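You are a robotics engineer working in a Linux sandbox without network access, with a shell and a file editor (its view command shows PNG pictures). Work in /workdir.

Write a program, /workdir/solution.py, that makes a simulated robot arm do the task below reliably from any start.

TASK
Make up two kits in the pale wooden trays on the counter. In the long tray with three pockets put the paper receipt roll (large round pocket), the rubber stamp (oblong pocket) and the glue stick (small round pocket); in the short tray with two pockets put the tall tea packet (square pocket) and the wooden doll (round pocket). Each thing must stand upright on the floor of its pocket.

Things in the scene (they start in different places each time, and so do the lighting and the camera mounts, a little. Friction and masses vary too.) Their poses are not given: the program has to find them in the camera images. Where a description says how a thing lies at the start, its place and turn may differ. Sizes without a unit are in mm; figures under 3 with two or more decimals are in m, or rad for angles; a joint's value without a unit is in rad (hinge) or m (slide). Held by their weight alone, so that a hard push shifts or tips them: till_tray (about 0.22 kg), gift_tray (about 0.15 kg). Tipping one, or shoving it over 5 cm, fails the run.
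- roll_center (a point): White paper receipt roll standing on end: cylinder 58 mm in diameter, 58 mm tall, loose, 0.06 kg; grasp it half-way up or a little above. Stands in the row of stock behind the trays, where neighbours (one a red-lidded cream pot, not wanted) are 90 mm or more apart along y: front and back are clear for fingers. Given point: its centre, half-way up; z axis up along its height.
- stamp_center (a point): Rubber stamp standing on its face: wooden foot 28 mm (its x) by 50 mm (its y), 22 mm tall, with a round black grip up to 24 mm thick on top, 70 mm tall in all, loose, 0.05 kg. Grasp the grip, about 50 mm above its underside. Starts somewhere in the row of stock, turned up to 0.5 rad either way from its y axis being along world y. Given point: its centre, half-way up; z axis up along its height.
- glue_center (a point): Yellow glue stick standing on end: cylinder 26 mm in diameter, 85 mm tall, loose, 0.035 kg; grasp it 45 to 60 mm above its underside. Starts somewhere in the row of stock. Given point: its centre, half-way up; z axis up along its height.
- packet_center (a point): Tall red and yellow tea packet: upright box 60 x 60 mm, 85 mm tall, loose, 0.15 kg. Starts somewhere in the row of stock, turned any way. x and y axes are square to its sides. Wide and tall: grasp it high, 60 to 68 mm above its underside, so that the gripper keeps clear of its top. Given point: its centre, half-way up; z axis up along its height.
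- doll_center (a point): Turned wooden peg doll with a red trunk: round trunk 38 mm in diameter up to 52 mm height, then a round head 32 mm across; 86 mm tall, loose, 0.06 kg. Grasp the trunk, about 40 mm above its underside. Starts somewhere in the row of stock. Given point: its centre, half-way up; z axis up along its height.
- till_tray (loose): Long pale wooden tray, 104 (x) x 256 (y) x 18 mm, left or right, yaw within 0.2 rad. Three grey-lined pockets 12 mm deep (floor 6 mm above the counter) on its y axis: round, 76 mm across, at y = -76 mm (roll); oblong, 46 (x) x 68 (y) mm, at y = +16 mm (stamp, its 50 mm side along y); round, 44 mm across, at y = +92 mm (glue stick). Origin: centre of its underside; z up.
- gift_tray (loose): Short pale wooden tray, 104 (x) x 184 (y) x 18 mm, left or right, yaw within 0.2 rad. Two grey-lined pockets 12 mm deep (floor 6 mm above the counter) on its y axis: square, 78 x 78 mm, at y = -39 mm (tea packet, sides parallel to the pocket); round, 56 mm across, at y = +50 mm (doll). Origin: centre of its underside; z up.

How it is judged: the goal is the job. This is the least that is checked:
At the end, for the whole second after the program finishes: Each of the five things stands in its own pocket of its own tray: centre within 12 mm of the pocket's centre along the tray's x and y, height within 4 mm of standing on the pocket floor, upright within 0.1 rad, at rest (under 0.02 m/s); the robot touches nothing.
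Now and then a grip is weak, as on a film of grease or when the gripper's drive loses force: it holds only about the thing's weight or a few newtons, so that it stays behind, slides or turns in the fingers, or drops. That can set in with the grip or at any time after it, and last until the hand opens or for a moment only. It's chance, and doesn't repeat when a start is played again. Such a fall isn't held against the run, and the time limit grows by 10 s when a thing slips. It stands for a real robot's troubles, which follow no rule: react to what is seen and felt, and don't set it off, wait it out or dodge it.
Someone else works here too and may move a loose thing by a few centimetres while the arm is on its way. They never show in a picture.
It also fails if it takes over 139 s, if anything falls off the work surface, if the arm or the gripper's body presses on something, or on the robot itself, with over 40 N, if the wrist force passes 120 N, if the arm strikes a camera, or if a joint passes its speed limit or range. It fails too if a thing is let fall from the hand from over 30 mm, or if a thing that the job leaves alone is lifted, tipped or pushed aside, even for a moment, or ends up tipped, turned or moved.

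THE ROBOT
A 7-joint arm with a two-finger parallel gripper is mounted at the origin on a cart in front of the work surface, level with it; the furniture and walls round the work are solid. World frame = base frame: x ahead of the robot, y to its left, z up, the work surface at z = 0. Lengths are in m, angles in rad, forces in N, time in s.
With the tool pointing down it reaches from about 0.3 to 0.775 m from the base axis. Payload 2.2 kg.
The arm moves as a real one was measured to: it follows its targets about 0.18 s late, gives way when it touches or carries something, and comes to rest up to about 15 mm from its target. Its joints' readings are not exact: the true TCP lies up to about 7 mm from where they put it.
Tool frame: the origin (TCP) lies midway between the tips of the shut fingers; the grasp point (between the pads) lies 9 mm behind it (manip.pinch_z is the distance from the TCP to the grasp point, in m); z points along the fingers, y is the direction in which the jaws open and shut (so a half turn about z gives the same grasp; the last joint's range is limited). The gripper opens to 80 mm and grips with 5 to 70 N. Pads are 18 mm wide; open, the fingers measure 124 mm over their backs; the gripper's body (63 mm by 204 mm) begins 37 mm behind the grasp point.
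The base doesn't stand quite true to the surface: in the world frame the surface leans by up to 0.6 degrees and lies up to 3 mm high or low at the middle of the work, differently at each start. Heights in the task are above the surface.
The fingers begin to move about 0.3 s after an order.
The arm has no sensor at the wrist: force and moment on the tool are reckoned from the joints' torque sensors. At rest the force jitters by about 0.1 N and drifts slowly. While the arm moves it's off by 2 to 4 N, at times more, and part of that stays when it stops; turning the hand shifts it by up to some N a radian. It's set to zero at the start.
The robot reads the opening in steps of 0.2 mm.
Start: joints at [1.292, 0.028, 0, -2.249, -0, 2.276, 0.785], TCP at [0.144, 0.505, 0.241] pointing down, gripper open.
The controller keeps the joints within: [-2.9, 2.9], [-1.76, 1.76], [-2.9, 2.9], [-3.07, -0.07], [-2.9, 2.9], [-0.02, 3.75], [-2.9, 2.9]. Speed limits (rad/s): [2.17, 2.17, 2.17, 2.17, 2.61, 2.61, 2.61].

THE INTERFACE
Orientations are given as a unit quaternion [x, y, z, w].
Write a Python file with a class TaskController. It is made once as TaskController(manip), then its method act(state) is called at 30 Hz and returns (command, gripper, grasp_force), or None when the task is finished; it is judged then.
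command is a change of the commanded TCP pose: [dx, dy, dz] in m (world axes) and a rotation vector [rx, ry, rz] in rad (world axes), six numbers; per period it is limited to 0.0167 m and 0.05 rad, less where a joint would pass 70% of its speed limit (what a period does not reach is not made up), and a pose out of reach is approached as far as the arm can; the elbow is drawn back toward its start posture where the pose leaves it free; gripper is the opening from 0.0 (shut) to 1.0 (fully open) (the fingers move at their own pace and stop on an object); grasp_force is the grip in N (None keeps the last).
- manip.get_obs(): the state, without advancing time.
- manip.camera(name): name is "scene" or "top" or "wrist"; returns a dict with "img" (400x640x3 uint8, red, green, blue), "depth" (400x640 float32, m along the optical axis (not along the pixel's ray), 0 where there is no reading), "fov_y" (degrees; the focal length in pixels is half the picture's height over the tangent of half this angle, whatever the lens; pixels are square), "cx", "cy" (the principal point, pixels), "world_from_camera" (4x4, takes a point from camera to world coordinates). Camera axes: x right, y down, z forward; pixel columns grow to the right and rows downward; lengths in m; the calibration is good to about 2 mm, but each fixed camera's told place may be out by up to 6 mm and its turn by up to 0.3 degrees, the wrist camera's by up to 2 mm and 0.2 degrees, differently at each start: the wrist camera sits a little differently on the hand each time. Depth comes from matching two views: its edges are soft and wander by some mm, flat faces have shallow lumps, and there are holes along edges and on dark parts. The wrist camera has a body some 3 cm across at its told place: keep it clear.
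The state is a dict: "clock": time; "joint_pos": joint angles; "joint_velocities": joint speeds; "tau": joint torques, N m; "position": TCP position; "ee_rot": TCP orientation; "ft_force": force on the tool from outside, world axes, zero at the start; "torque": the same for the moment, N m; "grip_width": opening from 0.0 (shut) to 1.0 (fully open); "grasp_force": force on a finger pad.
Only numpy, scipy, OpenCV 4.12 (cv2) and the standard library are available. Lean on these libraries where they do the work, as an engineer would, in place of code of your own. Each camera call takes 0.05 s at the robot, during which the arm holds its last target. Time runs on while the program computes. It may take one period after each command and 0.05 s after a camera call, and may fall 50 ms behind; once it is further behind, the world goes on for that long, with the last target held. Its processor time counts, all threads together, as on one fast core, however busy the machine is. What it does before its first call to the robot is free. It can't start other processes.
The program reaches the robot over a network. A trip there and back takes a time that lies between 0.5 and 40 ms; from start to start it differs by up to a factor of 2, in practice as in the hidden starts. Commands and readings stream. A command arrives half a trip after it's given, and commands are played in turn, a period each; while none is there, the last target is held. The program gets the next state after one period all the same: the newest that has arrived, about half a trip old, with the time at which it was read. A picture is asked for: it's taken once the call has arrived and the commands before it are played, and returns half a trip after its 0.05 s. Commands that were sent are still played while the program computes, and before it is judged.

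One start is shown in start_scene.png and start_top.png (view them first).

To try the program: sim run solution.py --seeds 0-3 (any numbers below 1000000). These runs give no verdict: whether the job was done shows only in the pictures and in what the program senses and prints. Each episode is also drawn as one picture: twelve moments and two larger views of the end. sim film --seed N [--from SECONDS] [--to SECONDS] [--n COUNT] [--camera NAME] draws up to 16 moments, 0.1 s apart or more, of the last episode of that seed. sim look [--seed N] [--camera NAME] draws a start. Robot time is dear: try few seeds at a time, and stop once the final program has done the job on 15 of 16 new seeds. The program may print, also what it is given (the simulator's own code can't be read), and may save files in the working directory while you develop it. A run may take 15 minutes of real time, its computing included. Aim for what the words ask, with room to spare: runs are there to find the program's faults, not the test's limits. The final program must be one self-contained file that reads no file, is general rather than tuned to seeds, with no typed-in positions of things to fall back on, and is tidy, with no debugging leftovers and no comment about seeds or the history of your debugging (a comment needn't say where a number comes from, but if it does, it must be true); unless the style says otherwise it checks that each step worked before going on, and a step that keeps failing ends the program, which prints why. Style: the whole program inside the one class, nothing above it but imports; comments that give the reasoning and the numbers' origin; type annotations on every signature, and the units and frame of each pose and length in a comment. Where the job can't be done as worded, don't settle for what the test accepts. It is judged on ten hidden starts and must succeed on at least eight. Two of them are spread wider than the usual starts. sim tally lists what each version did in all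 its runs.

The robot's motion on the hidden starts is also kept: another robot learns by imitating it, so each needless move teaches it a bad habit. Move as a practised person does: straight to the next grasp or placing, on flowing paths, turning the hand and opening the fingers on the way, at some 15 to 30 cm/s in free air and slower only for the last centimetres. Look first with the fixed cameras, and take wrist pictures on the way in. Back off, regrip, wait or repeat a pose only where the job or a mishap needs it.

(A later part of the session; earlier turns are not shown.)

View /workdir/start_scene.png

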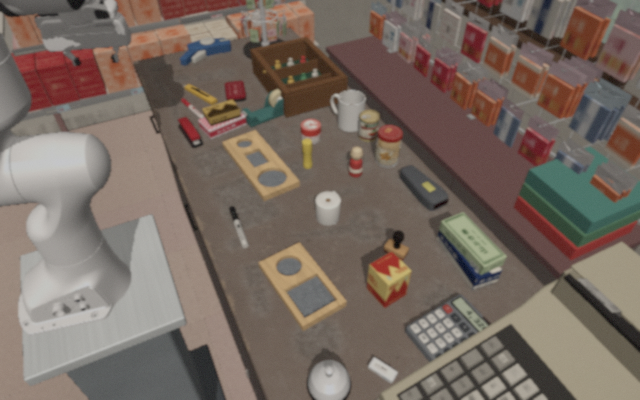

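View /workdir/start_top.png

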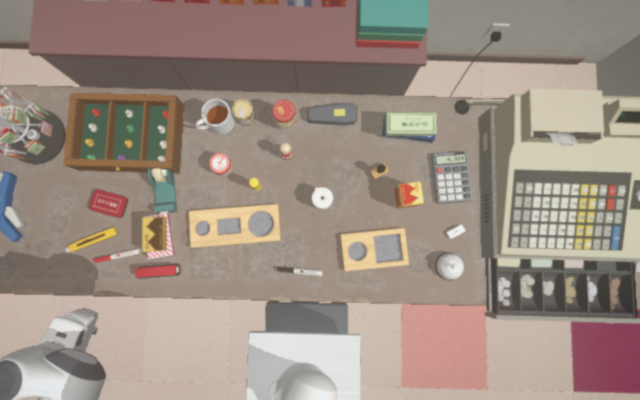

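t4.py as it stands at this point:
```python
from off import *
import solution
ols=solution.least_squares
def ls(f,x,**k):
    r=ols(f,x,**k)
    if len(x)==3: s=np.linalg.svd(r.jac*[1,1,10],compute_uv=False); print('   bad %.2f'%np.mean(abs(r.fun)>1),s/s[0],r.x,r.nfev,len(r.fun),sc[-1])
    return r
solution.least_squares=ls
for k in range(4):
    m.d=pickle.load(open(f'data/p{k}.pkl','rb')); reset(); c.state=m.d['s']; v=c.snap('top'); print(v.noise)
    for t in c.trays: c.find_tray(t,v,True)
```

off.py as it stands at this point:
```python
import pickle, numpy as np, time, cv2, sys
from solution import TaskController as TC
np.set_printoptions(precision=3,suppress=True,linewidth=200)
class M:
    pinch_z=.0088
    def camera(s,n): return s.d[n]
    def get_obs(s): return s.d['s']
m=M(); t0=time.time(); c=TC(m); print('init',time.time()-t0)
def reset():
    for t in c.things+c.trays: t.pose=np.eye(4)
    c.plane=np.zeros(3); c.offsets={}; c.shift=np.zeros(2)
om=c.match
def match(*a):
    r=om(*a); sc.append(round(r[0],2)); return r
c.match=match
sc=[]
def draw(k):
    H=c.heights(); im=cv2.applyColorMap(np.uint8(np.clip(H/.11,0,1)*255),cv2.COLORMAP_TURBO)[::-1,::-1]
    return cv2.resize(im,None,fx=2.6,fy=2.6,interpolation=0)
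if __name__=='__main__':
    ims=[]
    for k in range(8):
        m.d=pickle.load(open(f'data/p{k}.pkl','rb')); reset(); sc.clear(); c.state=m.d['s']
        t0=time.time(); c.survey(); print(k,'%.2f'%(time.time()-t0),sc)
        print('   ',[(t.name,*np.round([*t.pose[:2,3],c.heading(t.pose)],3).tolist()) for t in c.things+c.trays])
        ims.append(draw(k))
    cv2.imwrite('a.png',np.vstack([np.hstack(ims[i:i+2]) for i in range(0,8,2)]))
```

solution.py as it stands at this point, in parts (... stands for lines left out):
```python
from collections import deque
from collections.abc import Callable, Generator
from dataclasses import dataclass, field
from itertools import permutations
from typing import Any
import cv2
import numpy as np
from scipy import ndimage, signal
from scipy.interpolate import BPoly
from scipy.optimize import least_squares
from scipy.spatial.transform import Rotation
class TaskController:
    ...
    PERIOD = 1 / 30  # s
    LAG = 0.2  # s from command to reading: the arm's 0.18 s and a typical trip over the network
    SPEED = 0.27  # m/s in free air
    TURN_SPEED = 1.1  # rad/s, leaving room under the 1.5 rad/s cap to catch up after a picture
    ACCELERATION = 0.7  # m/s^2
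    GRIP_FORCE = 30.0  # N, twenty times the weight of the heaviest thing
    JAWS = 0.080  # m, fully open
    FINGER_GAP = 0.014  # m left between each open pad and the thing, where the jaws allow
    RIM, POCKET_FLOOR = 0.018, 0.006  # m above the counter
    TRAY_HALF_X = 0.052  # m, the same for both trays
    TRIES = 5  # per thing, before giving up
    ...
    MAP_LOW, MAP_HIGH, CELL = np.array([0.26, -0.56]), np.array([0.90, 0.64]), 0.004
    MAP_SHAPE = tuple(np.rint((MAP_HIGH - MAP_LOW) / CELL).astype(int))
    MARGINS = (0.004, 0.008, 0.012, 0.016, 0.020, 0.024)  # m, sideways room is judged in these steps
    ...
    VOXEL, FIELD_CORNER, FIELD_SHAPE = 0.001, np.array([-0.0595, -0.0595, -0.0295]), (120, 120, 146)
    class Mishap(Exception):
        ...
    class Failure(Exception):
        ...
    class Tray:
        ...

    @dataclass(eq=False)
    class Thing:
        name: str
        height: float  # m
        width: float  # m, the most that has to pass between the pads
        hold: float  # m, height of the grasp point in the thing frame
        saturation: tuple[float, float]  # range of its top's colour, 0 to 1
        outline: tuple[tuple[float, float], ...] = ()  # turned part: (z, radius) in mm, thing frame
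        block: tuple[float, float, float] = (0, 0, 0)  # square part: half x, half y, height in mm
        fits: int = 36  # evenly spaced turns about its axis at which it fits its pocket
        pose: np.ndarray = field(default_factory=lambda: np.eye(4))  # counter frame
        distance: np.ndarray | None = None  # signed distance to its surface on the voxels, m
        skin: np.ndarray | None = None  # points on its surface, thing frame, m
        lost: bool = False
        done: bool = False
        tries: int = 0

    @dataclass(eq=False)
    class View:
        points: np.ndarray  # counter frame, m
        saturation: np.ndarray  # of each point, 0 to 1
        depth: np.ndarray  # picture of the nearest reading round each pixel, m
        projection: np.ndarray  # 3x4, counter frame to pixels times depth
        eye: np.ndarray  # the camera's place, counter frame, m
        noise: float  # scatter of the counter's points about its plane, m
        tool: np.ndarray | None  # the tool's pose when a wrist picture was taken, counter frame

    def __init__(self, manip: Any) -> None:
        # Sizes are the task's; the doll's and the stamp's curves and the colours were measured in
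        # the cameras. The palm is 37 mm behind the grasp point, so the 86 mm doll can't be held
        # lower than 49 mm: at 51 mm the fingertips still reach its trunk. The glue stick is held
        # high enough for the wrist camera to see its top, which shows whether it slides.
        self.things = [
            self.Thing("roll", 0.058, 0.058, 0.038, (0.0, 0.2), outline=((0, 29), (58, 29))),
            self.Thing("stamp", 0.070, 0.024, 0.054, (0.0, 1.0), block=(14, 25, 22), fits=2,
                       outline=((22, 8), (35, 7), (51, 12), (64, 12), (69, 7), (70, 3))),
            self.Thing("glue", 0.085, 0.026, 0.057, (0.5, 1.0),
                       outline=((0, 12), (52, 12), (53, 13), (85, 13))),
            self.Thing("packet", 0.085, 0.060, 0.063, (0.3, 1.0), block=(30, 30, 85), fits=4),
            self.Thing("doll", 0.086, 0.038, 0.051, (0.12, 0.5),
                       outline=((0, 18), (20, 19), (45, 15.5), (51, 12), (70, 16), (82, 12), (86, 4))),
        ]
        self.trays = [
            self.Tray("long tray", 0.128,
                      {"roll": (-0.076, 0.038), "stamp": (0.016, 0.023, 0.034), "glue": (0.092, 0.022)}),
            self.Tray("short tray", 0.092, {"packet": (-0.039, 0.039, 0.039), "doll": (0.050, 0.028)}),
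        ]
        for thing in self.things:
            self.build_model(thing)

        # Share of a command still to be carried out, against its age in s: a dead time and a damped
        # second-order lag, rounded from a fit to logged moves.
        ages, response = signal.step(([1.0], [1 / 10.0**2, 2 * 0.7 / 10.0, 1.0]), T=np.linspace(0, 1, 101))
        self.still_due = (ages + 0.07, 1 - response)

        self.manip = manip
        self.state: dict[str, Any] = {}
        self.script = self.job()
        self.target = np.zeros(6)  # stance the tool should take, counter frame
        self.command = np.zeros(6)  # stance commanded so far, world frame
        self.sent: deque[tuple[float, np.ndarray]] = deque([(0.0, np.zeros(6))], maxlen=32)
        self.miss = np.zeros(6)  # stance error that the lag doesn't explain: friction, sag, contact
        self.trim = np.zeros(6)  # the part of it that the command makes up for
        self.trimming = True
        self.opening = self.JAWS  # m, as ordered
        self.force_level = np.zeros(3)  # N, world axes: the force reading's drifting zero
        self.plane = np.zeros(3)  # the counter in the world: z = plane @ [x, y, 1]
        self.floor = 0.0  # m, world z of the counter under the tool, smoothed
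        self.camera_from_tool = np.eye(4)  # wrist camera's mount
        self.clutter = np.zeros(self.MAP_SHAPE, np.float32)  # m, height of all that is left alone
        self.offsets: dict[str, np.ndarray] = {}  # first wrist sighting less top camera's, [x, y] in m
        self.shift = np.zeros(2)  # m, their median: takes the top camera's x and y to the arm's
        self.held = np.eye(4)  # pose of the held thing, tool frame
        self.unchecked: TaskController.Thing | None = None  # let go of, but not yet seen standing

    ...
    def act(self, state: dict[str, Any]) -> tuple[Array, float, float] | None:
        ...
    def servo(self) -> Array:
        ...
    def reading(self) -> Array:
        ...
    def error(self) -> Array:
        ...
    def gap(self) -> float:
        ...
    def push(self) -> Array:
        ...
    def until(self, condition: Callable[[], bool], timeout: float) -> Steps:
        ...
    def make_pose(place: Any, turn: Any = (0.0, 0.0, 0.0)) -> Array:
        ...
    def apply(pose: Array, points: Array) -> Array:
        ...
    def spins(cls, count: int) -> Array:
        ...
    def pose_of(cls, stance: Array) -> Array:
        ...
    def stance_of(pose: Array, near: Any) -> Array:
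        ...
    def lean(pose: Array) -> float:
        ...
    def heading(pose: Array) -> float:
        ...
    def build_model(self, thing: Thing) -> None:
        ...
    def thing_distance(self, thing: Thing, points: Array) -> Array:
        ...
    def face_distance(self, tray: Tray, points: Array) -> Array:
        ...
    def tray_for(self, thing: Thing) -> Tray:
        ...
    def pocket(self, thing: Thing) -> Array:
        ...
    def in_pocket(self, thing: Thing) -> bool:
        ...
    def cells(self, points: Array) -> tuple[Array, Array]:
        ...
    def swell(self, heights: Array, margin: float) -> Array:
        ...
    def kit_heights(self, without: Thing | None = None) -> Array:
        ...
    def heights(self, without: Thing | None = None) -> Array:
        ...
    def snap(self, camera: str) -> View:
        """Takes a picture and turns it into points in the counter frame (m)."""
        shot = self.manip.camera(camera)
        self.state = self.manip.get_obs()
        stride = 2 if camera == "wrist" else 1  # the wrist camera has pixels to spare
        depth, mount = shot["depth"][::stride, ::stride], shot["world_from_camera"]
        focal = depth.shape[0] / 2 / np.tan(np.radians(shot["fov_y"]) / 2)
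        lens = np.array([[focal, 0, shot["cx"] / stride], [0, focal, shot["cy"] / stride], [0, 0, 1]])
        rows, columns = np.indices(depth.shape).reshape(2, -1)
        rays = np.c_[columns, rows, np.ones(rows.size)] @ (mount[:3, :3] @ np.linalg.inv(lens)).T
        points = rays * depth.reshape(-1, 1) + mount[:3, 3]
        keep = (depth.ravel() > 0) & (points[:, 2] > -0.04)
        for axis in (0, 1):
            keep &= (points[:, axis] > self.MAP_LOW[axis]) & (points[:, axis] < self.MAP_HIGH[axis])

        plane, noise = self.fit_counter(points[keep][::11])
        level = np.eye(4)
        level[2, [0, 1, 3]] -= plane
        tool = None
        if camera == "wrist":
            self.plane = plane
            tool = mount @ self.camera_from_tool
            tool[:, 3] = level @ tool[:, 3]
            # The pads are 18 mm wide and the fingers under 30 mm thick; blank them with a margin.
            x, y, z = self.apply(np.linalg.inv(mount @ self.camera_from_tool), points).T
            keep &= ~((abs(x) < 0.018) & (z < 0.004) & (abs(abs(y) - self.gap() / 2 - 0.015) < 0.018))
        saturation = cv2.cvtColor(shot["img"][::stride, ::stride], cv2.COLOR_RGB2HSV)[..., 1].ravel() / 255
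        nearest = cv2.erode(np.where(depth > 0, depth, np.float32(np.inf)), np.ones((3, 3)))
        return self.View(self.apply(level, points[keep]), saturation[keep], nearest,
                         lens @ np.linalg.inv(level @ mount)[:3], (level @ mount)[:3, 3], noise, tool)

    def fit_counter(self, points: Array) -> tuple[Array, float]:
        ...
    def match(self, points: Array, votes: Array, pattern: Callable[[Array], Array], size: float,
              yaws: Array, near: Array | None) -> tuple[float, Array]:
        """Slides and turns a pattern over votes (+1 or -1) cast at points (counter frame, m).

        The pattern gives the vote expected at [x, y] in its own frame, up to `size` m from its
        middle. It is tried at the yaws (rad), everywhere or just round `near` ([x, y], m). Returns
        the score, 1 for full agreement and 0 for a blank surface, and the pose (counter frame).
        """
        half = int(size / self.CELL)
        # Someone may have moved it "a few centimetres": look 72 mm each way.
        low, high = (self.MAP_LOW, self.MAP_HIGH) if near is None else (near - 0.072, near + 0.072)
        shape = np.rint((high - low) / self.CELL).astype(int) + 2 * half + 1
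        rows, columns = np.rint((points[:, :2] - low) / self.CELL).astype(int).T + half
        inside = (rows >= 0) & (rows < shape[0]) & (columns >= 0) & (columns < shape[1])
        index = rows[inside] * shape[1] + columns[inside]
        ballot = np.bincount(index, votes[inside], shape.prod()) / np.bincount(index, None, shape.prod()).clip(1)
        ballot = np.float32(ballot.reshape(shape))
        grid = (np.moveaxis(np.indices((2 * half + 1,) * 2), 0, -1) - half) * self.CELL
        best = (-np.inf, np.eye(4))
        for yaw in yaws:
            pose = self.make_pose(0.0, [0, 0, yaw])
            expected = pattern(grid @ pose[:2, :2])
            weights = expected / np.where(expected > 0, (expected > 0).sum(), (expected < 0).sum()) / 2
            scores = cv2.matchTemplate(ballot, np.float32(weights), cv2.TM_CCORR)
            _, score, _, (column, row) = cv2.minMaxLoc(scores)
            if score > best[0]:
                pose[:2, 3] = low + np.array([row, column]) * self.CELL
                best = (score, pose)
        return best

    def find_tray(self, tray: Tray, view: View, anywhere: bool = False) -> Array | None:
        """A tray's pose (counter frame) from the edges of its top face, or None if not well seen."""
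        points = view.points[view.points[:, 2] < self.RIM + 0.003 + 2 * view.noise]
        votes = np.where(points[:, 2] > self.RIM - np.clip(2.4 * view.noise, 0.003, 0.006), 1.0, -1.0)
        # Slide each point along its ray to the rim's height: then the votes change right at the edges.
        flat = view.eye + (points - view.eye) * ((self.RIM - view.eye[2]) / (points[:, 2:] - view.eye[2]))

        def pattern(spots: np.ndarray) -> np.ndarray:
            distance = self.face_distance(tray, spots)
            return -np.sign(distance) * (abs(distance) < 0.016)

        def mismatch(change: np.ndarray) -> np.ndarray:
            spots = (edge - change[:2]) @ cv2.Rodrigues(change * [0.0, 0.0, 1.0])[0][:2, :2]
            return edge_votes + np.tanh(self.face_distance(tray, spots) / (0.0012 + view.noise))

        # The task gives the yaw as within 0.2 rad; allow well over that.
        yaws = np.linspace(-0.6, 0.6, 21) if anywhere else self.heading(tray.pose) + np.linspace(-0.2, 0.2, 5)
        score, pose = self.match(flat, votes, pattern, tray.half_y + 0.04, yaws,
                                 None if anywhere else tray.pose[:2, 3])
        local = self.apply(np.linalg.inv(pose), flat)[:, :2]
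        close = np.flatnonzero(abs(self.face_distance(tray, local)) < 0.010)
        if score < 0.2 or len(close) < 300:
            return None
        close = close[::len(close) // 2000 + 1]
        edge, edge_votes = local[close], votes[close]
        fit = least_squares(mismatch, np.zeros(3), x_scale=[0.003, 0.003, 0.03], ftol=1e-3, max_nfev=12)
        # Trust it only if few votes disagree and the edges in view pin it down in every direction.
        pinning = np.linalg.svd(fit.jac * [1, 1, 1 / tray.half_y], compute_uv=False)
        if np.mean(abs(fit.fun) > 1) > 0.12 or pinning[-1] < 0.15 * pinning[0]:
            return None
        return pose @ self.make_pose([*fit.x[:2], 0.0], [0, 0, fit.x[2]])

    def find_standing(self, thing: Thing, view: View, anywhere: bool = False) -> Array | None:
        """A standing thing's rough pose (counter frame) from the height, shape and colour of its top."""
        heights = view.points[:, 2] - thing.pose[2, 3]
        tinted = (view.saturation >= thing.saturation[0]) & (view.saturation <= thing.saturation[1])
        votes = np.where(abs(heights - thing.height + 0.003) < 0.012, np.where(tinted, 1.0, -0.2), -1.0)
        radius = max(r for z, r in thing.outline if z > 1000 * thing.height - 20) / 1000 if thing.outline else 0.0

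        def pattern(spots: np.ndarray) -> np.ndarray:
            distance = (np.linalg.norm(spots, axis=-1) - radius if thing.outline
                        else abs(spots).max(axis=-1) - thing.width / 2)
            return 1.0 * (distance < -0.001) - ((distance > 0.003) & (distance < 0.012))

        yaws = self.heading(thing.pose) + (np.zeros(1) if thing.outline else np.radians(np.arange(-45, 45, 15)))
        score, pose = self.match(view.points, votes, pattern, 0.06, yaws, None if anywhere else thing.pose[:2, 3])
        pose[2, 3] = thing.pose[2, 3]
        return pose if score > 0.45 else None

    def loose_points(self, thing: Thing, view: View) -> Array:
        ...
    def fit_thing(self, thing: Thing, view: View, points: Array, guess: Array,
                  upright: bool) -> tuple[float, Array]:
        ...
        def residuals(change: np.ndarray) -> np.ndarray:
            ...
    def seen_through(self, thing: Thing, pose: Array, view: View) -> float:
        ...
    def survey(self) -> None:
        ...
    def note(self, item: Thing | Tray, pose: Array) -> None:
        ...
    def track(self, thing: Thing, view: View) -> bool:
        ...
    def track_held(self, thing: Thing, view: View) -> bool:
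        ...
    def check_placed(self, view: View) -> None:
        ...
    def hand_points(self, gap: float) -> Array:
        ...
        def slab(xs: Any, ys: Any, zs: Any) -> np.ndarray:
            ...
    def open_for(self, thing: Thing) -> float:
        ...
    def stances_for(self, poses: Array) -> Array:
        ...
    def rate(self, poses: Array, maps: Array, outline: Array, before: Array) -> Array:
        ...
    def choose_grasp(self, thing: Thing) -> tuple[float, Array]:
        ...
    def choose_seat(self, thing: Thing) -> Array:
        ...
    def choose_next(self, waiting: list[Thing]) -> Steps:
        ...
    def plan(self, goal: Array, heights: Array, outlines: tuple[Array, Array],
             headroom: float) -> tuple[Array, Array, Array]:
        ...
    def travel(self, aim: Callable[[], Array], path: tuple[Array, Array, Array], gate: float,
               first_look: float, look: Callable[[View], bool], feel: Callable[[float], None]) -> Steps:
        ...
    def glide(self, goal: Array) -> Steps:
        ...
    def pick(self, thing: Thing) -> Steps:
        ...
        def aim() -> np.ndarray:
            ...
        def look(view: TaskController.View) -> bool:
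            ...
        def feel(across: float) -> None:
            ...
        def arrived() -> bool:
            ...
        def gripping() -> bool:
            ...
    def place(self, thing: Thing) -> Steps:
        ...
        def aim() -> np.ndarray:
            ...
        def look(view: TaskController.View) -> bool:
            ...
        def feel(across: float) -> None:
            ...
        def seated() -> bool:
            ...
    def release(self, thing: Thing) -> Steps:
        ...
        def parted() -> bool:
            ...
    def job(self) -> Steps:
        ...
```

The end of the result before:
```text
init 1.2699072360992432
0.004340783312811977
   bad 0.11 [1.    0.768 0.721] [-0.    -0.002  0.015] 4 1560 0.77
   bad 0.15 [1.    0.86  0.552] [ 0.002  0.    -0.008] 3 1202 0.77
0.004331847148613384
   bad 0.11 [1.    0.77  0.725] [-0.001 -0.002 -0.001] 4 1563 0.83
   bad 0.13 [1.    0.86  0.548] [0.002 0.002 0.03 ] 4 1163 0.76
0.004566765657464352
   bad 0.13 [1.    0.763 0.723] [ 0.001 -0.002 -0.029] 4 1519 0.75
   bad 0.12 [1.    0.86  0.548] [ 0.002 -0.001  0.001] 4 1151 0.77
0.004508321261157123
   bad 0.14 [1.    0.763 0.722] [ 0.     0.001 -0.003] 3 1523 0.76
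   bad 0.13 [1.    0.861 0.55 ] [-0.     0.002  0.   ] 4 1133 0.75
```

```bash
cd /workdir; python3 - <<'E'
s=open('solution.py').read()
s=s.replace('''depth, mount = shot["depth"][::stride, ::stride], shot["world_from_camera"]''','''depth, mount = cv2.medianBlur(shot["depth"], 3)[::stride, ::stride], shot["world_from_camera"]''')
s=s.replace("np.mean(abs(fit.fun) > 1) > 0.12","np.mean(abs(fit.fun) > 1) > 0.2")
open('solution.py','w').write(s)
E
python3 t4.py;OMP_NUM_THREADS=1 python3 off.py
```

View /workdir/a.png

```text
init 1.1833982467651367
0.0023960997744888026
   bad 0.09 [1.    0.758 0.723] [-0.    -0.002  0.012] 4 1567 0.82
   bad 0.12 [1.    0.856 0.545] [ 0.002 -0.    -0.01 ] 4 1204 0.85
0.0023293255738350413
   bad 0.09 [1.    0.763 0.72 ] [-0.001 -0.001 -0.002] 4 1571 0.88
   bad 0.09 [1.    0.87  0.547] [0.002 0.002 0.034] 4 1168 0.83
0.002317837822829688
   bad 0.10 [1.    0.75  0.722] [ 0.001 -0.002  0.027] 4 1522 0.8
   bad 0.09 [1.    0.857 0.544] [ 0.001 -0.001 -0.001] 4 1154 0.81
0.002440047469873629
   bad 0.08 [1.    0.759 0.72 ] [-0.     0.001  0.002] 4 1525 0.85
   bad 0.11 [1.    0.87  0.548] [-0.001  0.002  0.003] 3 1138 0.81
init 1.1359279155731201
0 0.11 [0.82, 0.85, 0.87, 0.75, 0.79, 0.82, 0.67]
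    [('roll', 0.553, 0.247, 0.0), ('stamp', 0.591, 0.423, 0.391), ('glue', 0.615, -0.019, 0.0), ('packet', 0.638, 0.213, -0.586), ('doll', 0.575, -0.189, 0.0), ('long tray', 0.444, -0.058, 0.072), ('short tray', 0.374, 0.216, -0.01)]
1 0.11 [0.88, 0.83, 0.84, 0.76, 0.79, 0.87, 0.58]
    [('roll', 0.613, -0.097, 0.0), ('stamp', 0.579, 0.429, 0.205), ('glue', 0.646, 0.205, 0.0), ('packet', 0.551, 0.016, -0.296), ('doll', 0.642, 0.273, 0.0), ('long tray', 0.423, -0.113, -0.002), ('short tray', 0.478, 0.214, 0.034)]
2 0.10 [0.8, 0.81, 0.9, 0.8, 0.63, 0.82, 0.73]
    [('roll', 0.506, -0.201, -0.0), ('stamp', 0.586, 0.421, -2.967), ('glue', 0.531, 0.053, -0.001), ('packet', 0.552, 0.064, -0.007), ('doll', 0.551, -0.081, 0.0), ('long tray', 0.436, 0.07, -0.153), ('short tray', 0.394, -0.209, 0.059)]
3 0.10 [0.85, 0.81, 0.91, 0.78, 0.77, 0.8, 0.67]
    [('roll', 0.533, -0.067, -0.0), ('stamp', 0.591, 0.424, 0.289), ('glue', 0.566, 0.083, 0.0), ('packet', 0.582, -0.241, -0.062), ('doll', 0.586, 0.179, -0.0), ('long tray', 0.424, 0.025, -0.118), ('short tray', 0.415, -0.242, 0.063)]
4 0.11 [0.82, 0.79, 0.88, 0.79, 0.84, 0.81, 0.62]
    [('roll', 0.648, 0.216, -0.0), ('stamp', 0.583, -0.259, 2.485), ('glue', 0.664, 0.015, -0.0), ('packet', 0.627, -0.169, 0.634), ('doll', 0.622, -0.037, 0.0), ('long tray', 0.477, 0.126, 0.047), ('short tray', 0.445, -0.216, 0.178)]
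5 0.10 [0.81, 0.78, 0.92, 0.73, 0.73, 0.81, 0.64]
    [('roll', 0.573, -0.101, 0.0), ('stamp', 0.59, 0.425, 0.188), ('glue', 0.691, -0.065, 0.0), ('packet', 0.594, 0.272, -0.425), ('doll', 0.564, -0.294, -0.0), ('long tray', 0.442, 0.063, 0.084), ('short tray', 0.442, -0.253, -0.11)]
6 0.10 [0.86, 0.82, 0.92, 0.8, 0.7, 0.75, 0.58]
    [('roll', 0.567, -0.216, -0.0), ('stamp', 0.48, 0.203, -2.881), ('glue', 0.713, -0.018, -0.0), ('packet', 0.677, -0.163, -0.71), ('doll', 0.615, 0.394, -0.0), ('long tray', 0.451, -0.147, -0.028), ('short tray', 0.361, 0.234, 0.175)]
7 0.10 [0.83, 0.78, 0.91, 0.87, 0.83, 0.83, 0.72]
    [('roll', 0.55, 0.26, 0.0), ('stamp', 0.587, 0.425, -2.85), ('glue', 0.519, -0.185, -0.0), ('packet', 0.613, -0.044, -0.216), ('doll', 0.609, 0.069, -0.0), ('long tray', 0.412, -0.115, -0.087), ('short tray', 0.366, 0.211, -0.109)]
```

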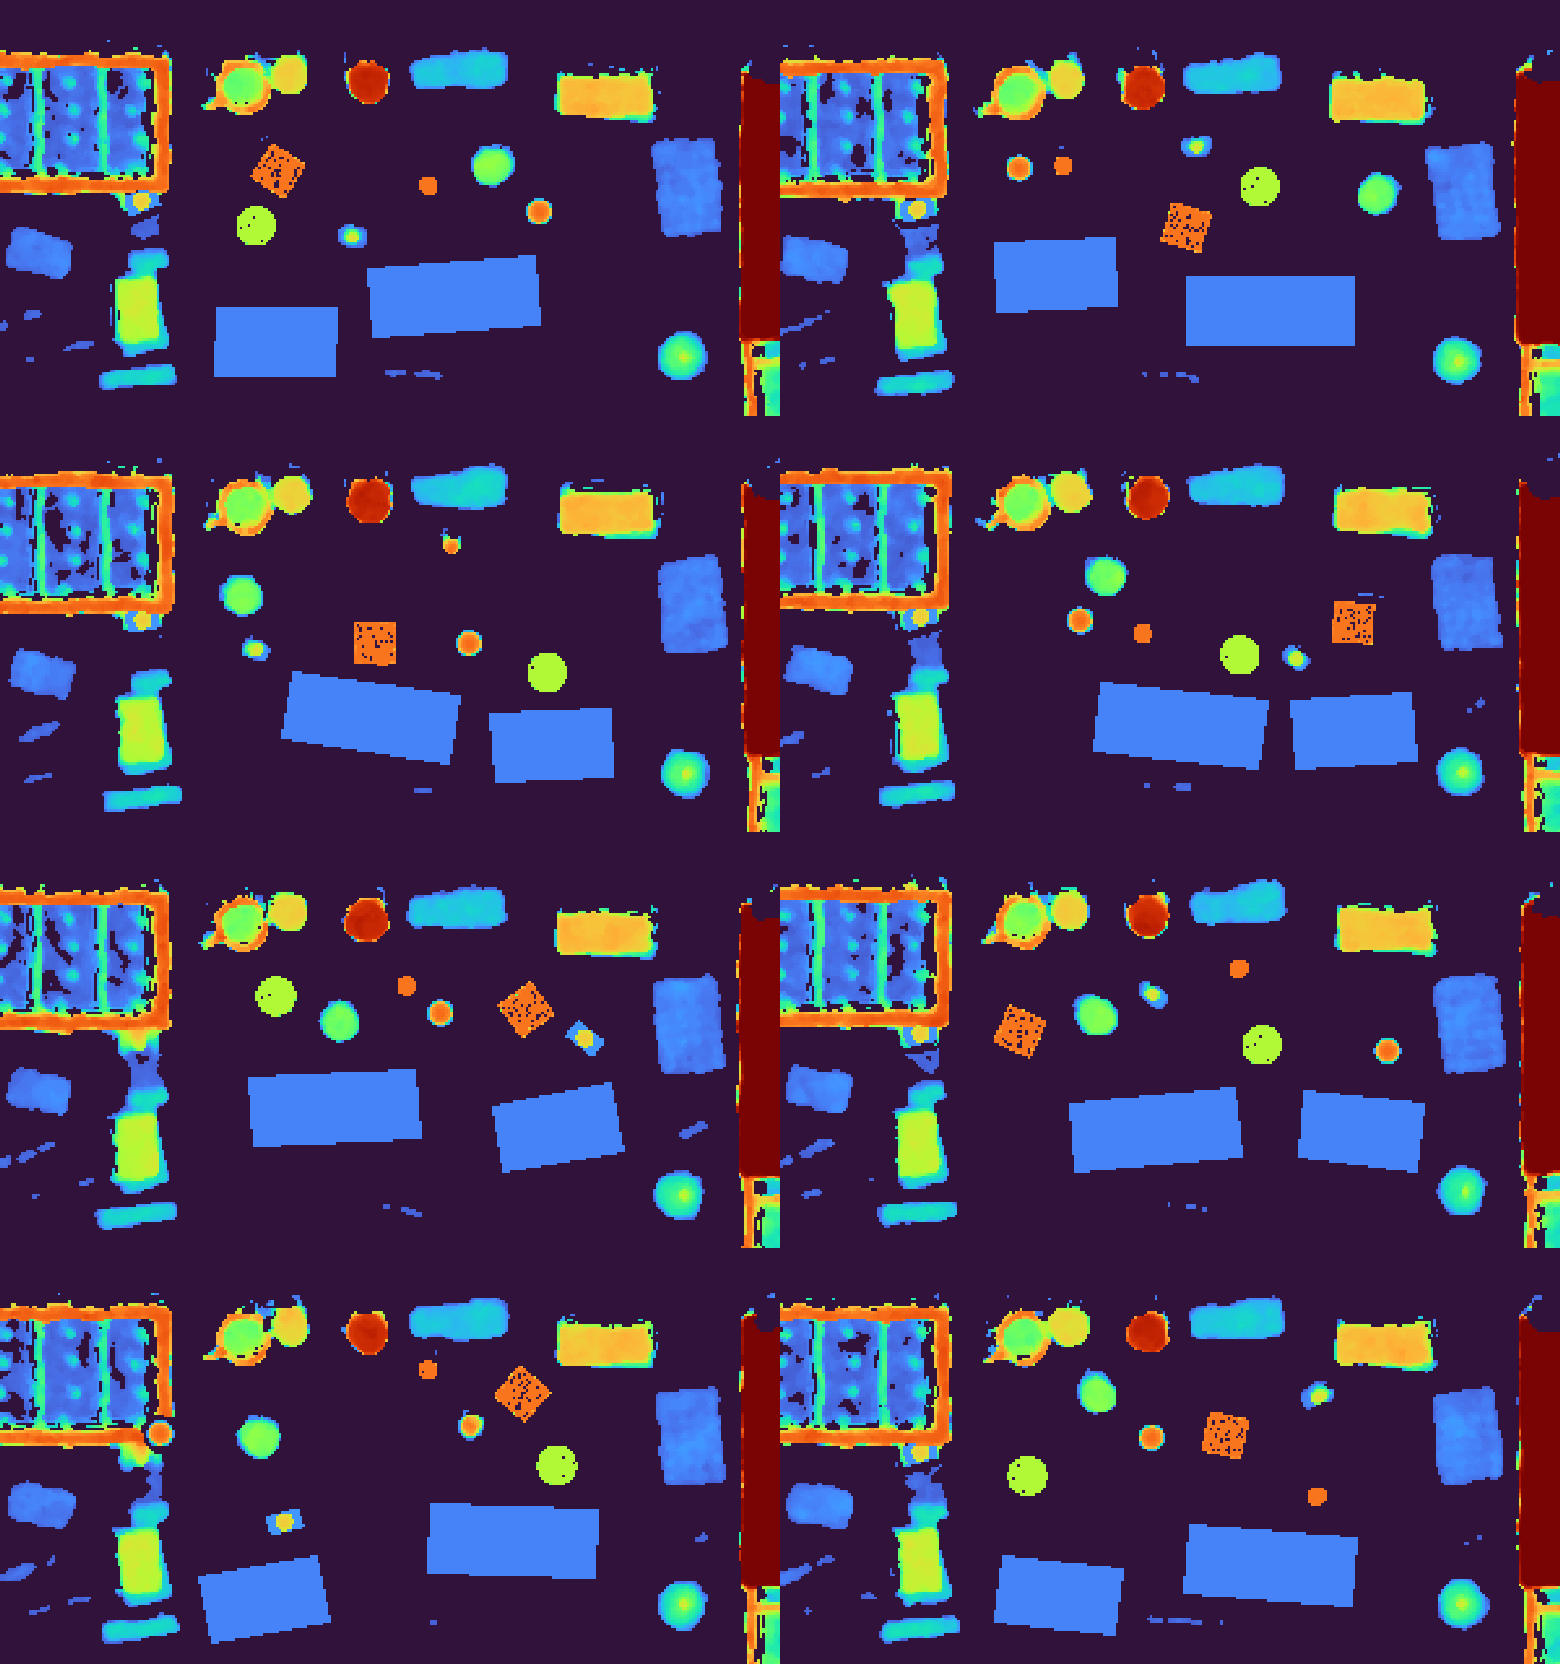

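```bash
cd /workdir; python3 - <<'E'
s=open('solution.py').read()
def rep(a,b,n=1):
    global s
    assert s.count(a)>=1,a
    s=s.replace(a,b)
rep('''        saturation: tuple[float, float]  # range of its top's colour, 0 to 1''','''        colour: tuple[float, float, float, float]  # of its top: least and most saturation, then brightness''')
rep('(0.0, 0.2), outline','(0.0, 0.2, 0.3, 1.0), outline')
rep('(0.0, 1.0), block','(0.0, 1.0, 0.0, 0.4), block')
rep('0.057, (0.5, 1.0)','0.057, (0.48, 1.0, 0.3, 1.0)')
rep('(0.3, 1.0), block','(0.3, 1.0, 0.2, 1.0), block')
rep('(0.12, 0.5)','(0.1, 0.5, 0.3, 1.0)')
rep('''        saturation: np.ndarray  # of each point, 0 to 1''','''        colours: np.ndarray  # saturation and brightness of each point, 0 to 1''')
rep('''        saturation = cv2.cvtColor(shot["img"][::stride, ::stride], cv2.COLOR_RGB2HSV)[..., 1].ravel() / 255''','''        colours = cv2.cvtColor(shot["img"][::stride, ::stride], cv2.COLOR_RGB2HSV).reshape(-1, 3)[keep, 1:] / 255''')
rep('saturation[keep], nearest','colours, nearest')
rep('''"""Slides and turns a pattern over votes (+1 or -1) cast at points (counter frame, m).

        The pattern gives the vote expected at [x, y] in its own frame, up to `size` m from its
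        middle. It is tried''','''"""Slides and turns a pattern over points (counter frame, m) to find where it fits best.

        The pattern is +1 on a face and -1 round it, at [x, y] in its own frame up to `size` m from
        its middle. Each point has two votes, for being on the face and for being round it, +1 at
        best. The pattern is tried''')
rep('''        ballot = np.bincount(index, votes[inside], shape.prod()) / np.bincount(index, None, shape.prod()).clip(1)
        ballot = np.float32(ballot.reshape(shape))
''','''        sums = np.transpose([np.bincount(index, column, shape.prod()) for column in votes[inside].T])
        ballot = np.float32(sums / np.bincount(index, None, shape.prod()).clip(1)[:, None]).reshape(*shape, 2)
''')
rep('''            expected = pattern(grid @ pose[:2, :2])
            weights = expected / np.where(expected > 0, (expected > 0).sum(), (expected < 0).sum()) / 2
''','''            zones = pattern(grid @ pose[:2, :2])[..., None] == [1, -1]
            weights = zones / zones.sum(axis=(0, 1)) / 2
''')
rep("self.match(flat, votes, pattern","self.match(flat, np.c_[votes, -votes], pattern")
rep('''        tinted = (view.saturation >= thing.saturation[0]) & (view.saturation <= thing.saturation[1])
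        votes = np.where(abs(heights - thing.height + 0.003) < 0.012, np.where(tinted, 1.0, -0.2), -1.0)
''','''        tinted = ((view.colours >= thing.colour[::2]) & (view.colours <= thing.colour[1::2])).all(axis=1)
        # A thing stands free: anything tall round it counts heavily, or corners of boxes would do.
        votes = np.c_[np.where(abs(heights - thing.height + 0.006) < 0.014, np.where(tinted, 1.0, -0.4), -1.0),
                      np.where(heights < thing.height - 0.018, 1.0, -3.0)]
''')
rep("return 1.0 * (distance < -0.001) - ((distance > 0.003) & (distance < 0.012))","return 1.0 * (distance < -0.002) - ((distance > 0.005) & (distance < 0.015))")
open('solution.py','w').write(s)
E
cat > t5.py <<'E'
from off import *
for k in range(8):
    m.d=pickle.load(open(f'data/p{k}.pkl','rb')); reset(); c.state=m.d['s']; v=c.snap('top'); out=[]
    import copy
    for t in c.things:
        sc.clear(); p=c.find_standing(t,v,True)
        v2=copy.copy(v); keep=np.linalg.norm(v.points[:,:2]-p[:2,3],axis=1)>.03; v2.points=v.points[keep]; v2.colours=v.colours[keep]
        c.find_standing(t,v2,True); out.append((t.name,*sc))
    print(out)
E
python3 t5.py; OMP_NUM_THREADS=1 python3 off.py
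```

```text
init 1.3680086135864258
[('roll', 0.91, 0.9), ('stamp', 0.74, 0.26), ('glue', 0.93, 0.42), ('packet', 0.86, 0.47), ('doll', 0.88, 0.78)]
[('roll', 0.92, 0.84), ('stamp', 0.74, 0.45), ('glue', 0.92, 0.48), ('packet', 0.93, 0.53), ('doll', 0.79, 0.78)]
[('roll', 0.96, 0.87), ('stamp', 0.83, 0.27), ('glue', 0.93, 0.58), ('packet', 0.94, 0.53), ('doll', 0.87, 0.77)]
[('roll', 0.95, 0.72), ('stamp', 0.74, 0.27), ('glue', 0.89, 0.47), ('packet', 0.87, 0.47), ('doll', 0.83, 0.78)]
[('roll', 0.9, 0.83), ('stamp', 0.74, 0.39), ('glue', 0.91, 0.37), ('packet', 0.86, 0.45), ('doll', 0.8, 0.63)]
[('roll', 0.95, 0.74), ('stamp', 0.68, 0.28), ('glue', 0.82, 0.47), ('packet', 0.84, 0.45), ('doll', 0.84, 0.56)]
[('roll', 0.95, 0.83), ('stamp', 0.83, 0.27), ('glue', 0.86, 0.41), ('packet', 0.81, 0.42), ('doll', 0.78, 0.67)]
[('roll', 0.95, 0.87), ('stamp', 0.77, 0.28), ('glue', 0.95, 0.41), ('packet', 0.88, 0.45), ('doll', 0.88, 0.63)]
init 1.3975512981414795
0 0.32 [0.82, 0.85, 0.91, 0.74, 0.93, 0.86, 0.88]
    [('roll', 0.352, -0.408, -0.0), ('stamp', 0.537, 0.096, 3.024), ('glue', 0.615, -0.019, 0.0), ('packet', 0.638, 0.213, -0.586), ('doll', 0.575, -0.189, 0.0), ('long tray', 0.444, -0.058, 0.072), ('short tray', 0.374, 0.216, -0.01)]
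1 0.31 [0.88, 0.83, 0.92, 0.74, 0.92, 0.93, 0.79]
    [('roll', 0.613, -0.098, 0.0), ('stamp', 0.677, 0.001, 0.19), ('glue', 0.646, 0.205, 0.0), ('packet', 0.551, 0.016, -0.296), ('doll', 0.642, 0.273, 0.0), ('long tray', 0.423, -0.113, -0.002), ('short tray', 0.478, 0.214, 0.034)]
2 0.33 [0.8, 0.81, 0.96, 0.83, 0.93, 0.94, 0.87]
    [('roll', 0.506, -0.201, -0.0), ('stamp', 0.543, 0.249, -0.46), ('glue', 0.703, -0.054, -0.0), ('packet', 0.553, 0.064, -0.006), ('doll', 0.551, -0.081, 0.0), ('long tray', 0.436, 0.07, -0.153), ('short tray', 0.394, -0.209, 0.059)]
3 0.32 [0.85, 0.81, 0.95, 0.74, 0.89, 0.87, 0.83]
    [('roll', 0.533, -0.067, -0.0), ('stamp', 0.53, -0.153, -0.629), ('glue', 0.566, 0.083, 0.0), ('packet', 0.582, -0.241, -0.062), ('doll', 0.586, 0.179, -0.0), ('long tray', 0.424, 0.025, -0.118), ('short tray', 0.415, -0.242, 0.063)]
4 0.32 [0.82, 0.79, 0.9, 0.74, 0.91, 0.86, 0.8]
    [('roll', 0.648, 0.216, -0.0), ('stamp', 0.583, -0.259, 2.485), ('glue', 0.664, 0.015, -0.0), ('packet', 0.627, -0.169, -0.937), ('doll', 0.622, -0.037, 0.0), ('long tray', 0.477, 0.126, 0.047), ('short tray', 0.445, -0.216, 0.178)]
5 0.31 [0.81, 0.78, 0.95, 0.68, 0.82, 0.84, 0.84]
    [('roll', 0.573, -0.101, 0.0), ('stamp', 0.653, 0.066, 2.251), ('glue', 0.691, -0.065, 0.0), ('packet', 0.594, 0.272, -0.425), ('doll', 0.564, -0.294, -0.0), ('long tray', 0.442, 0.063, 0.084), ('short tray', 0.442, -0.253, -0.11)]
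6 0.31 [0.86, 0.82, 0.95, 0.83, 0.86, 0.81, 0.78]
    [('roll', 0.567, -0.216, -0.0), ('stamp', 0.48, 0.203, -2.881), ('glue', 0.713, -0.018, -0.0), ('packet', 0.677, -0.163, -0.712), ('doll', 0.628, -0.083, 0.0), ('long tray', 0.451, -0.147, -0.028), ('short tray', 0.361, 0.234, 0.175)]
7 0.30 [0.83, 0.78, 0.95, 0.77, 0.95, 0.88, 0.88]
    [('roll', 0.55, 0.26, 0.0), ('stamp', 0.675, -0.187, 0.48), ('glue', 0.519, -0.185, -0.0), ('packet', 0.612, -0.044, -0.208), ('doll', 0.609, 0.069, -0.0), ('long tray', 0.412, -0.115, -0.087), ('short tray', 0.366, 0.211, -0.109)]
```

```bash
cd /workdir; cat > t5.py <<'E'
from off import *
import copy,glob
for k in range(8):
    m.d=pickle.load(open(f'data/p{k}.pkl','rb')); reset(); c.state=m.d['s']; v=c.snap('top'); out=[]
    for t in c.things:
        sc.clear(); p=c.find_standing(t,v,True)
        v2=copy.copy(v); keep=np.linalg.norm(v.points[:,:2]-p[:2,3],axis=1)>.03; v2.points=v.points[keep]; v2.colours=v.colours[keep]
        p2=c.find_standing(t,v2,True); out.append((t.name,*sc))
        if t.name in sys.argv:
          for q in (p,p2):
            if q is not None:
                r=np.linalg.norm(v.points[:,:2]-q[:2,3],axis=1)<(.012 if t.width<.05 else .027)
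                print('     ',t.name,q[:2,3],np.percentile(v.points[r,2],[10,50,90]),np.percentile(v.colours[r],[10,50,90],axis=0).T.ravel())
    print(out)
E
python3 t5.py roll doll glue
```

```text
init 1.2885208129882812
      roll [ 0.352 -0.408] [0.04  0.045 0.051] [0.027 0.035 0.035 0.886 0.929 0.98 ]
      roll [0.552 0.248] [0.053 0.057 0.059] [0.035 0.039 0.067 0.973 1.    1.   ]
      glue [ 0.616 -0.02 ] [0.064 0.084 0.087] [0.579 0.608 0.624 0.823 1.    1.   ]
      doll [ 0.576 -0.192] [0.075 0.081 0.084] [0.216 0.222 0.239 0.867 0.949 0.985]
      doll [0.788 0.196] [0.067 0.07  0.071] [0.137 0.284 0.298 0.904 0.929 0.945]
[('roll', 0.91, 0.9), ('stamp', 0.74, 0.26), ('glue', 0.93, 0.42), ('packet', 0.86, 0.47), ('doll', 0.88, 0.78)]
      roll [ 0.612 -0.1  ] [0.045 0.056 0.058] [0.075 0.078 0.102 0.889 0.969 0.969]
      roll [ 0.348 -0.4  ] [0.038 0.044 0.053] [0.075 0.078 0.082 0.82  0.886 0.925]
      glue [0.644 0.204] [0.022 0.072 0.083] [0.573 0.655 0.714 0.48  0.635 0.965]
      glue [0.608 0.624] [0.041 0.081 0.087] [0.545 0.569 0.58  0.29  0.569 0.592]
      doll [0.644 0.276] [0.073 0.08  0.085] [0.255 0.267 0.282 0.772 0.912 0.945]
      doll [0.776 0.2  ] [0.067 0.068 0.069] [0.189 0.294 0.356 0.808 0.867 0.886]
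[('roll', 0.92, 0.84), ('stamp', 0.74, 0.45), ('glue', 0.92, 0.48), ('packet', 0.93, 0.53), ('doll', 0.79, 0.78)]
      roll [ 0.508 -0.204] [0.051 0.056 0.059] [0.043 0.047 0.059 0.933 0.996 1.   ]
      roll [ 0.352 -0.412] [0.039 0.044 0.051] [0.016 0.024 0.027 0.851 0.886 0.964]
      glue [ 0.704 -0.052] [0.028 0.075 0.084] [0.537 0.612 0.652 0.554 0.969 1.   ]
      glue [0.612 0.624] [0.072 0.086 0.088] [0.495 0.537 0.541 0.562 0.596 0.6  ]
      doll [ 0.552 -0.08 ] [0.073 0.083 0.084] [0.204 0.22  0.24  0.807 0.914 0.958]
      doll [0.78  0.188] [0.067 0.068 0.07 ] [0.153 0.263 0.294 0.878 0.902 0.925]
[('roll', 0.96, 0.87), ('stamp', 0.83, 0.27), ('glue', 0.93, 0.58), ('packet', 0.94, 0.53), ('doll', 0.87, 0.77)]
      roll [ 0.532 -0.068] [0.052 0.057 0.06 ] [0.039 0.051 0.071 0.915 0.992 1.   ]
      roll [ 0.352 -0.412] [0.036 0.041 0.049] [0.019 0.047 0.051 0.784 0.906 0.984]
      glue [0.568 0.084] [0.07  0.082 0.084] [0.571 0.624 0.639 0.919 0.98  0.992]
      glue [0.616 0.624] [0.043 0.084 0.088] [0.504 0.537 0.552 0.267 0.592 0.612]
      doll [0.584 0.176] [0.072 0.082 0.087] [0.208 0.251 0.329 0.549 0.867 0.98 ]
      doll [0.784 0.184] [0.068 0.068 0.07 ] [0.196 0.314 0.318 0.853 0.91  0.941]
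[('roll', 0.95, 0.72), ('stamp', 0.74, 0.27), ('glue', 0.89, 0.47), ('packet', 0.87, 0.47), ('doll', 0.83, 0.78)]
      roll [0.648 0.216] [0.052 0.056 0.058] [0.029 0.043 0.043 0.863 0.949 0.949]
      roll [ 0.34  -0.404] [0.038 0.041 0.05 ] [0.02  0.024 0.039 0.89  0.925 0.937]
      glue [0.664 0.016] [0.076 0.082 0.085] [0.463 0.561 0.575 0.73  0.918 0.929]
      doll [ 0.62  -0.036] [0.075 0.082 0.084] [0.127 0.161 0.201 0.816 0.902 0.925]
      doll [0.78  0.192] [0.067 0.069 0.07 ] [0.125 0.227 0.243 0.86  0.902 0.918]
[('roll', 0.9, 0.83), ('stamp', 0.74, 0.39), ('glue', 0.91, 0.37), ('packet', 0.86, 0.45), ('doll', 0.8, 0.63)]
      roll [ 0.576 -0.1  ] [0.052 0.056 0.057] [0.043 0.055 0.059 0.869 0.945 0.949]
      roll [ 0.348 -0.416] [0.036 0.04  0.05 ] [0.02  0.035 0.047 0.871 0.91  0.929]
      glue [ 0.692 -0.064] [0.057 0.078 0.082] [0.456 0.569 0.584 0.532 0.89  0.917]
      glue [0.612 0.624] [0.018 0.082 0.085] [0.278 0.5   0.569 0.243 0.486 0.525]
      doll [ 0.564 -0.296] [0.077 0.083 0.086] [0.142 0.173 0.249 0.772 0.886 0.913]
      doll [0.78  0.196] [0.069 0.07  0.071] [0.086 0.18  0.251 0.859 0.886 0.898]
[('roll', 0.95, 0.74), ('stamp', 0.68, 0.28), ('glue', 0.82, 0.47), ('packet', 0.84, 0.45), ('doll', 0.84, 0.56)]
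      roll [ 0.568 -0.216] [0.053 0.056 0.058] [0.016 0.02  0.024 0.816 0.867 0.871]
      roll [ 0.352 -0.412] [0.037 0.042 0.051] [0.004 0.016 0.024 0.835 0.851 0.863]
      glue [ 0.712 -0.02 ] [0.023 0.076 0.081] [0.442 0.533 0.549 0.465 0.82  0.851]
      doll [ 0.628 -0.084] [0.075 0.081 0.084] [0.111 0.161 0.188 0.767 0.835 0.851]
      doll [0.788 0.188] [0.068 0.07  0.073] [0.131 0.212 0.233 0.808 0.843 0.851]
[('roll', 0.95, 0.83), ('stamp', 0.83, 0.27), ('glue', 0.86, 0.41), ('packet', 0.81, 0.42), ('doll', 0.78, 0.67)]
      roll [0.552 0.26 ] [0.051 0.057 0.059] [0.02  0.024 0.031 0.878 0.925 0.925]
      roll [ 0.352 -0.408] [0.038 0.043 0.052] [0.008 0.024 0.031 0.855 0.882 0.91 ]
      glue [ 0.52  -0.184] [0.05  0.08  0.085] [0.554 0.59  0.636 0.426 0.89  0.914]
      doll [0.612 0.068] [0.075 0.082 0.084] [0.161 0.204 0.243 0.796 0.89  0.902]
      doll [0.792 0.208] [0.066 0.067 0.069] [0.247 0.267 0.304 0.735 0.882 0.894]
[('roll', 0.95, 0.87), ('stamp', 0.77, 0.28), ('glue', 0.95, 0.41), ('packet', 0.88, 0.45), ('doll', 0.88, 0.63)]
```

```bash
cd /workdir; python3 - <<'E'
s=open('solution.py').read()
def rep(a,b,n=1):
    global s
    assert s.count(a)>=1,a
    s=s.replace(a,b)
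rep('''        votes = np.c_[np.where(abs(heights - thing.height + 0.006) < 0.014, np.where(tinted, 1.0, -0.4), -1.0),
                      np.where(heights < thing.height - 0.018, 1.0, -3.0)]
''','''        on_top = np.interp(heights - thing.height, [-0.015, -0.008, 0.004, 0.010], [-1, 1, 1, -1])
        votes = np.c_[np.minimum(on_top, np.where(tinted, 1.0, -0.4)),
                      np.where(heights < thing.height - 0.018, 1.0, -3.0)]
''')
rep('(0.48, 1.0, 0.3, 1.0)','(0.43, 1.0, 0.3, 1.0)')
rep('(0.1, 0.5, 0.3, 1.0)','(0.05, 0.47, 0.3, 1.0)')
rep("score > 0.45","score > 0.4")
open('solution.py','w').write(s)
E
python3 t5.py
cat > dbg.py <<'E'

import time as _t, pickle as _p, os as _os
_Base=TaskController
class TaskController(_Base):
    def __init__(s,m):
        super().__init__(m); s.log=[]; s.shots=[]; s.ev=[]; s.cpu=[]
        s.manip=type('M',(),{})(); s.manip.pinch_z=m.pinch_z; s.manip.get_obs=m.get_obs
        def cam(n):
            c=m.camera(n); s.shots.append((n,dict(c,depth=c['depth'],img=c['img']),m.get_obs())); return c
        s.manip.camera=cam
    def say(s,*a): s.ev.append('%6.2f '%s.state['clock']+' '.join(str(x) for x in a))
    def act(s,st):
        try: r=super().act(st)
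        except Exception:
            import traceback; print(traceback.format_exc()); r=None
        s.log.append((dict(st),s.target.copy(),s.command.copy(),s.trim.copy(),s.floor,s.opening))
        if r is None:
            top=s.shots[1][1]['world_from_camera'][:3,3] if len(s.shots)>1 else np.zeros(3)
            k=len([f for f in _os.listdir('data') if f.startswith('r')])
            _p.dump((s.log,s.shots,s.ev),open('data/r%d.pkl'%k,'wb')); open('data/e%d.txt'%k,'w').write('\n'.join(s.ev)+'\n')
            print('log',k,[ (t.name,t.done,t.tries) for t in s.things])
            for e in s.ev:
                if 'FINAL' in e or '!!' in e: print(e)
        return r
    def f(s,p): return '[%.1f %.1f %.1f] yaw %.2f lean %.3f'%(*(p[:3,3]*1e3),s.heading(p),s.lean(p))
    def fit_thing(s,t,v,pts,g,upright):
        m,p=super().fit_thing(t,v,pts,g,upright)
        if v.tool is not None and not t.lost: s.say('   fit #%d'%(len(s.shots)-1),t.name,'%.2f'%m,'thru %.2f'%s.seen_through(t,p,v),s.f(p),'tool',np.round(v.tool[:3,3]*1e3))
        return m,p
    def find_tray(s,t,v,anywhere=False):
        p=super().find_tray(t,v,anywhere); s.say('   tray',t.name,None if p is None else s.f(p))
        if p is not None and not anywhere and np.linalg.norm((p-t.pose)[:2,3])>.018: s.say('!! tray jumped',t.name,np.round((p-t.pose)[:2,3]*1e3))
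        return p
    def track(s,t,v):
        p=t.pose.copy(); r=super().track(t,v)
        if np.linalg.norm((p-t.pose)[:2,3])>.018: s.say('!! thing jumped',t.name,np.round((t.pose-p)[:2,3]*1e3))
        return r
    def track_held(s,t,v):
        h=s.held.copy(); r=super().track_held(t,v); g=np.linalg.inv(s.held)
        s.say('   held',r,np.round(g[:3,3]*1e3,1),'tilt %.3f'%np.arccos(min(1,-g[2,2])),'gap %.1f F %.1f'%(s.gap()*1e3,s.state['grasp_force']))
        if abs(g[2,3]-np.linalg.inv(h)[2,3])>.004: s.say('!! slid',t.name,round((g[2,3]-np.linalg.inv(h)[2,3])*1e3,1))
        return r
    def check_placed(s,v):
        t=s.unchecked; super().check_placed(v)
        if t is not None and s.unchecked is None: s.say('FINAL',t.name,t.done,s.f(np.linalg.inv(s.pocket(t))@t.pose))
    def plan(s,*a):
        r=super().plan(*a); s.say('plan T %.2f peak %.0f'%(r[0][-1],r[1][:,2].max()*1e3),'goal',np.round(a[0][:3]*1e3),np.round(a[0][3:],2)); return r
    def choose_grasp(s,t):
        r=super().choose_grasp(t); s.say('   grasp',t.name,'%.2f'%r[0]); return r
    def pick(s,t):
        s.say('PICK',t.name,s.f(t.pose))
        try: r=yield from super().pick(t)
        except s.Mishap as e: s.say('!! mishap',t.name,e); raise
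        s.say('gripped err',np.round(s.error()*1e3,1)); return r
    def place(s,t):
        s.say('PLACE',t.name)
        try: r=yield from super().place(t)
        except s.Mishap as e: s.say('!! mishap',t.name,e); raise
        s.say('placed err',np.round(s.error()*1e3,1),np.round(s.push(),1)); return r
E
cat > go.sh <<'E'
cat solution.py dbg.py > dev.py; sim run dev.py --seeds $1
E
sh go.sh 0; cat data/e0.txt
```

```text
init 1.2286391258239746
[('roll', 0.88, 0.54), ('stamp', 0.56, 0.27), ('glue', 0.84, 0.42), ('packet', 0.84, 0.45), ('doll', 0.75, 0.27)]
[('roll', 0.85, 0.47), ('stamp', 0.54, 0.27), ('glue', 0.82, 0.44), ('packet', 0.87, 0.5), ('doll', 0.63, 0.27)]
[('roll', 0.91, 0.55), ('stamp', 0.62, 0.27), ('glue', 0.7, 0.47), ('packet', 0.93, 0.49), ('doll', 0.7, 0.27)]
[('roll', 0.92, 0.5), ('stamp', 0.62, 0.27), ('glue', 0.84, 0.43), ('packet', 0.87, 0.45), ('doll', 0.69, 0.28)]
[('roll', 0.88, 0.55), ('stamp', 0.64, 0.27), ('glue', 0.91, 0.41), ('packet', 0.85, 0.43), ('doll', 0.68, 0.29)]
[('roll', 0.92, 0.63), ('stamp', 0.54, 0.27), ('glue', 0.82, 0.45), ('packet', 0.82, 0.43), ('doll', 0.71, 0.28)]
[('roll', 0.93, 0.65), ('stamp', 0.7, 0.27), ('glue', 0.8, 0.4), ('packet', 0.79, 0.39), ('doll', 0.66, 0.27)]
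[('roll', 0.9, 0.64), ('stamp', 0.59, 0.26), ('glue', 0.86, 0.39), ('packet', 0.87, 0.45), ('doll', 0.72, 0.29)]
seed 0: ran (5.89 s, 0.38 s of it while the program computed)
  peaks (forces smoothed over 0.04 s; joint_speed as a share of its limit): {'wrist_N': 1.85, 'joint_speed': 0.33}
  printed:
    Giving up: stamp: the fingers were stopped short
    log 0 [('roll', False, 0), ('stamp', False, 0), ('glue', False, 0), ('packet', False, 0), ('doll', False, 0)]
      4.55 !! mishap stamp the fingers were stopped short
seed 0 drawn, picture: /workdir/pics/film_11_0.png
1 run
  0.17    tray long tray [443.9 -57.9 0.0] yaw 0.07 lean 0.000
  0.17    tray short tray [373.7 215.8 0.0] yaw -0.01 lean 0.000
  0.57    grasp roll 1.55
  0.61    grasp stamp 0.18
  0.64    grasp glue 0.14
  0.68    grasp packet 1.94
  0.71    grasp doll 0.08
  0.71 PICK stamp [537.4 95.9 0.0] yaw -0.10 lean 0.000
  0.71    grasp stamp 0.18
  0.71 plan T 2.95 peak 242 goal [537.  96.  45.] [-0.   -0.    1.29]
  1.07    fit #2 stamp inf thru 0.00 [537.4 95.9 0.0] yaw -0.10 lean 0.000 tool [145. 505. 234.]
  1.59    fit #3 stamp inf thru 0.00 [537.4 95.9 0.0] yaw -0.10 lean 0.000 tool [203. 458. 222.]
  2.15    fit #4 stamp 0.10 thru 0.00 [541.8 99.7 -0.1] yaw -0.04 lean 0.003 tool [305. 338. 195.]
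  2.68    fit #5 stamp 0.11 thru 0.00 [540.6 97.8 -0.2] yaw -0.03 lean 0.003 tool [391. 234. 169.]
  3.22    fit #6 stamp 0.14 thru 0.01 [539.0 95.6 -0.1] yaw -0.03 lean 0.002 tool [490. 141. 128.]
  4.55 !! mishap stamp the fingers were stopped short
```

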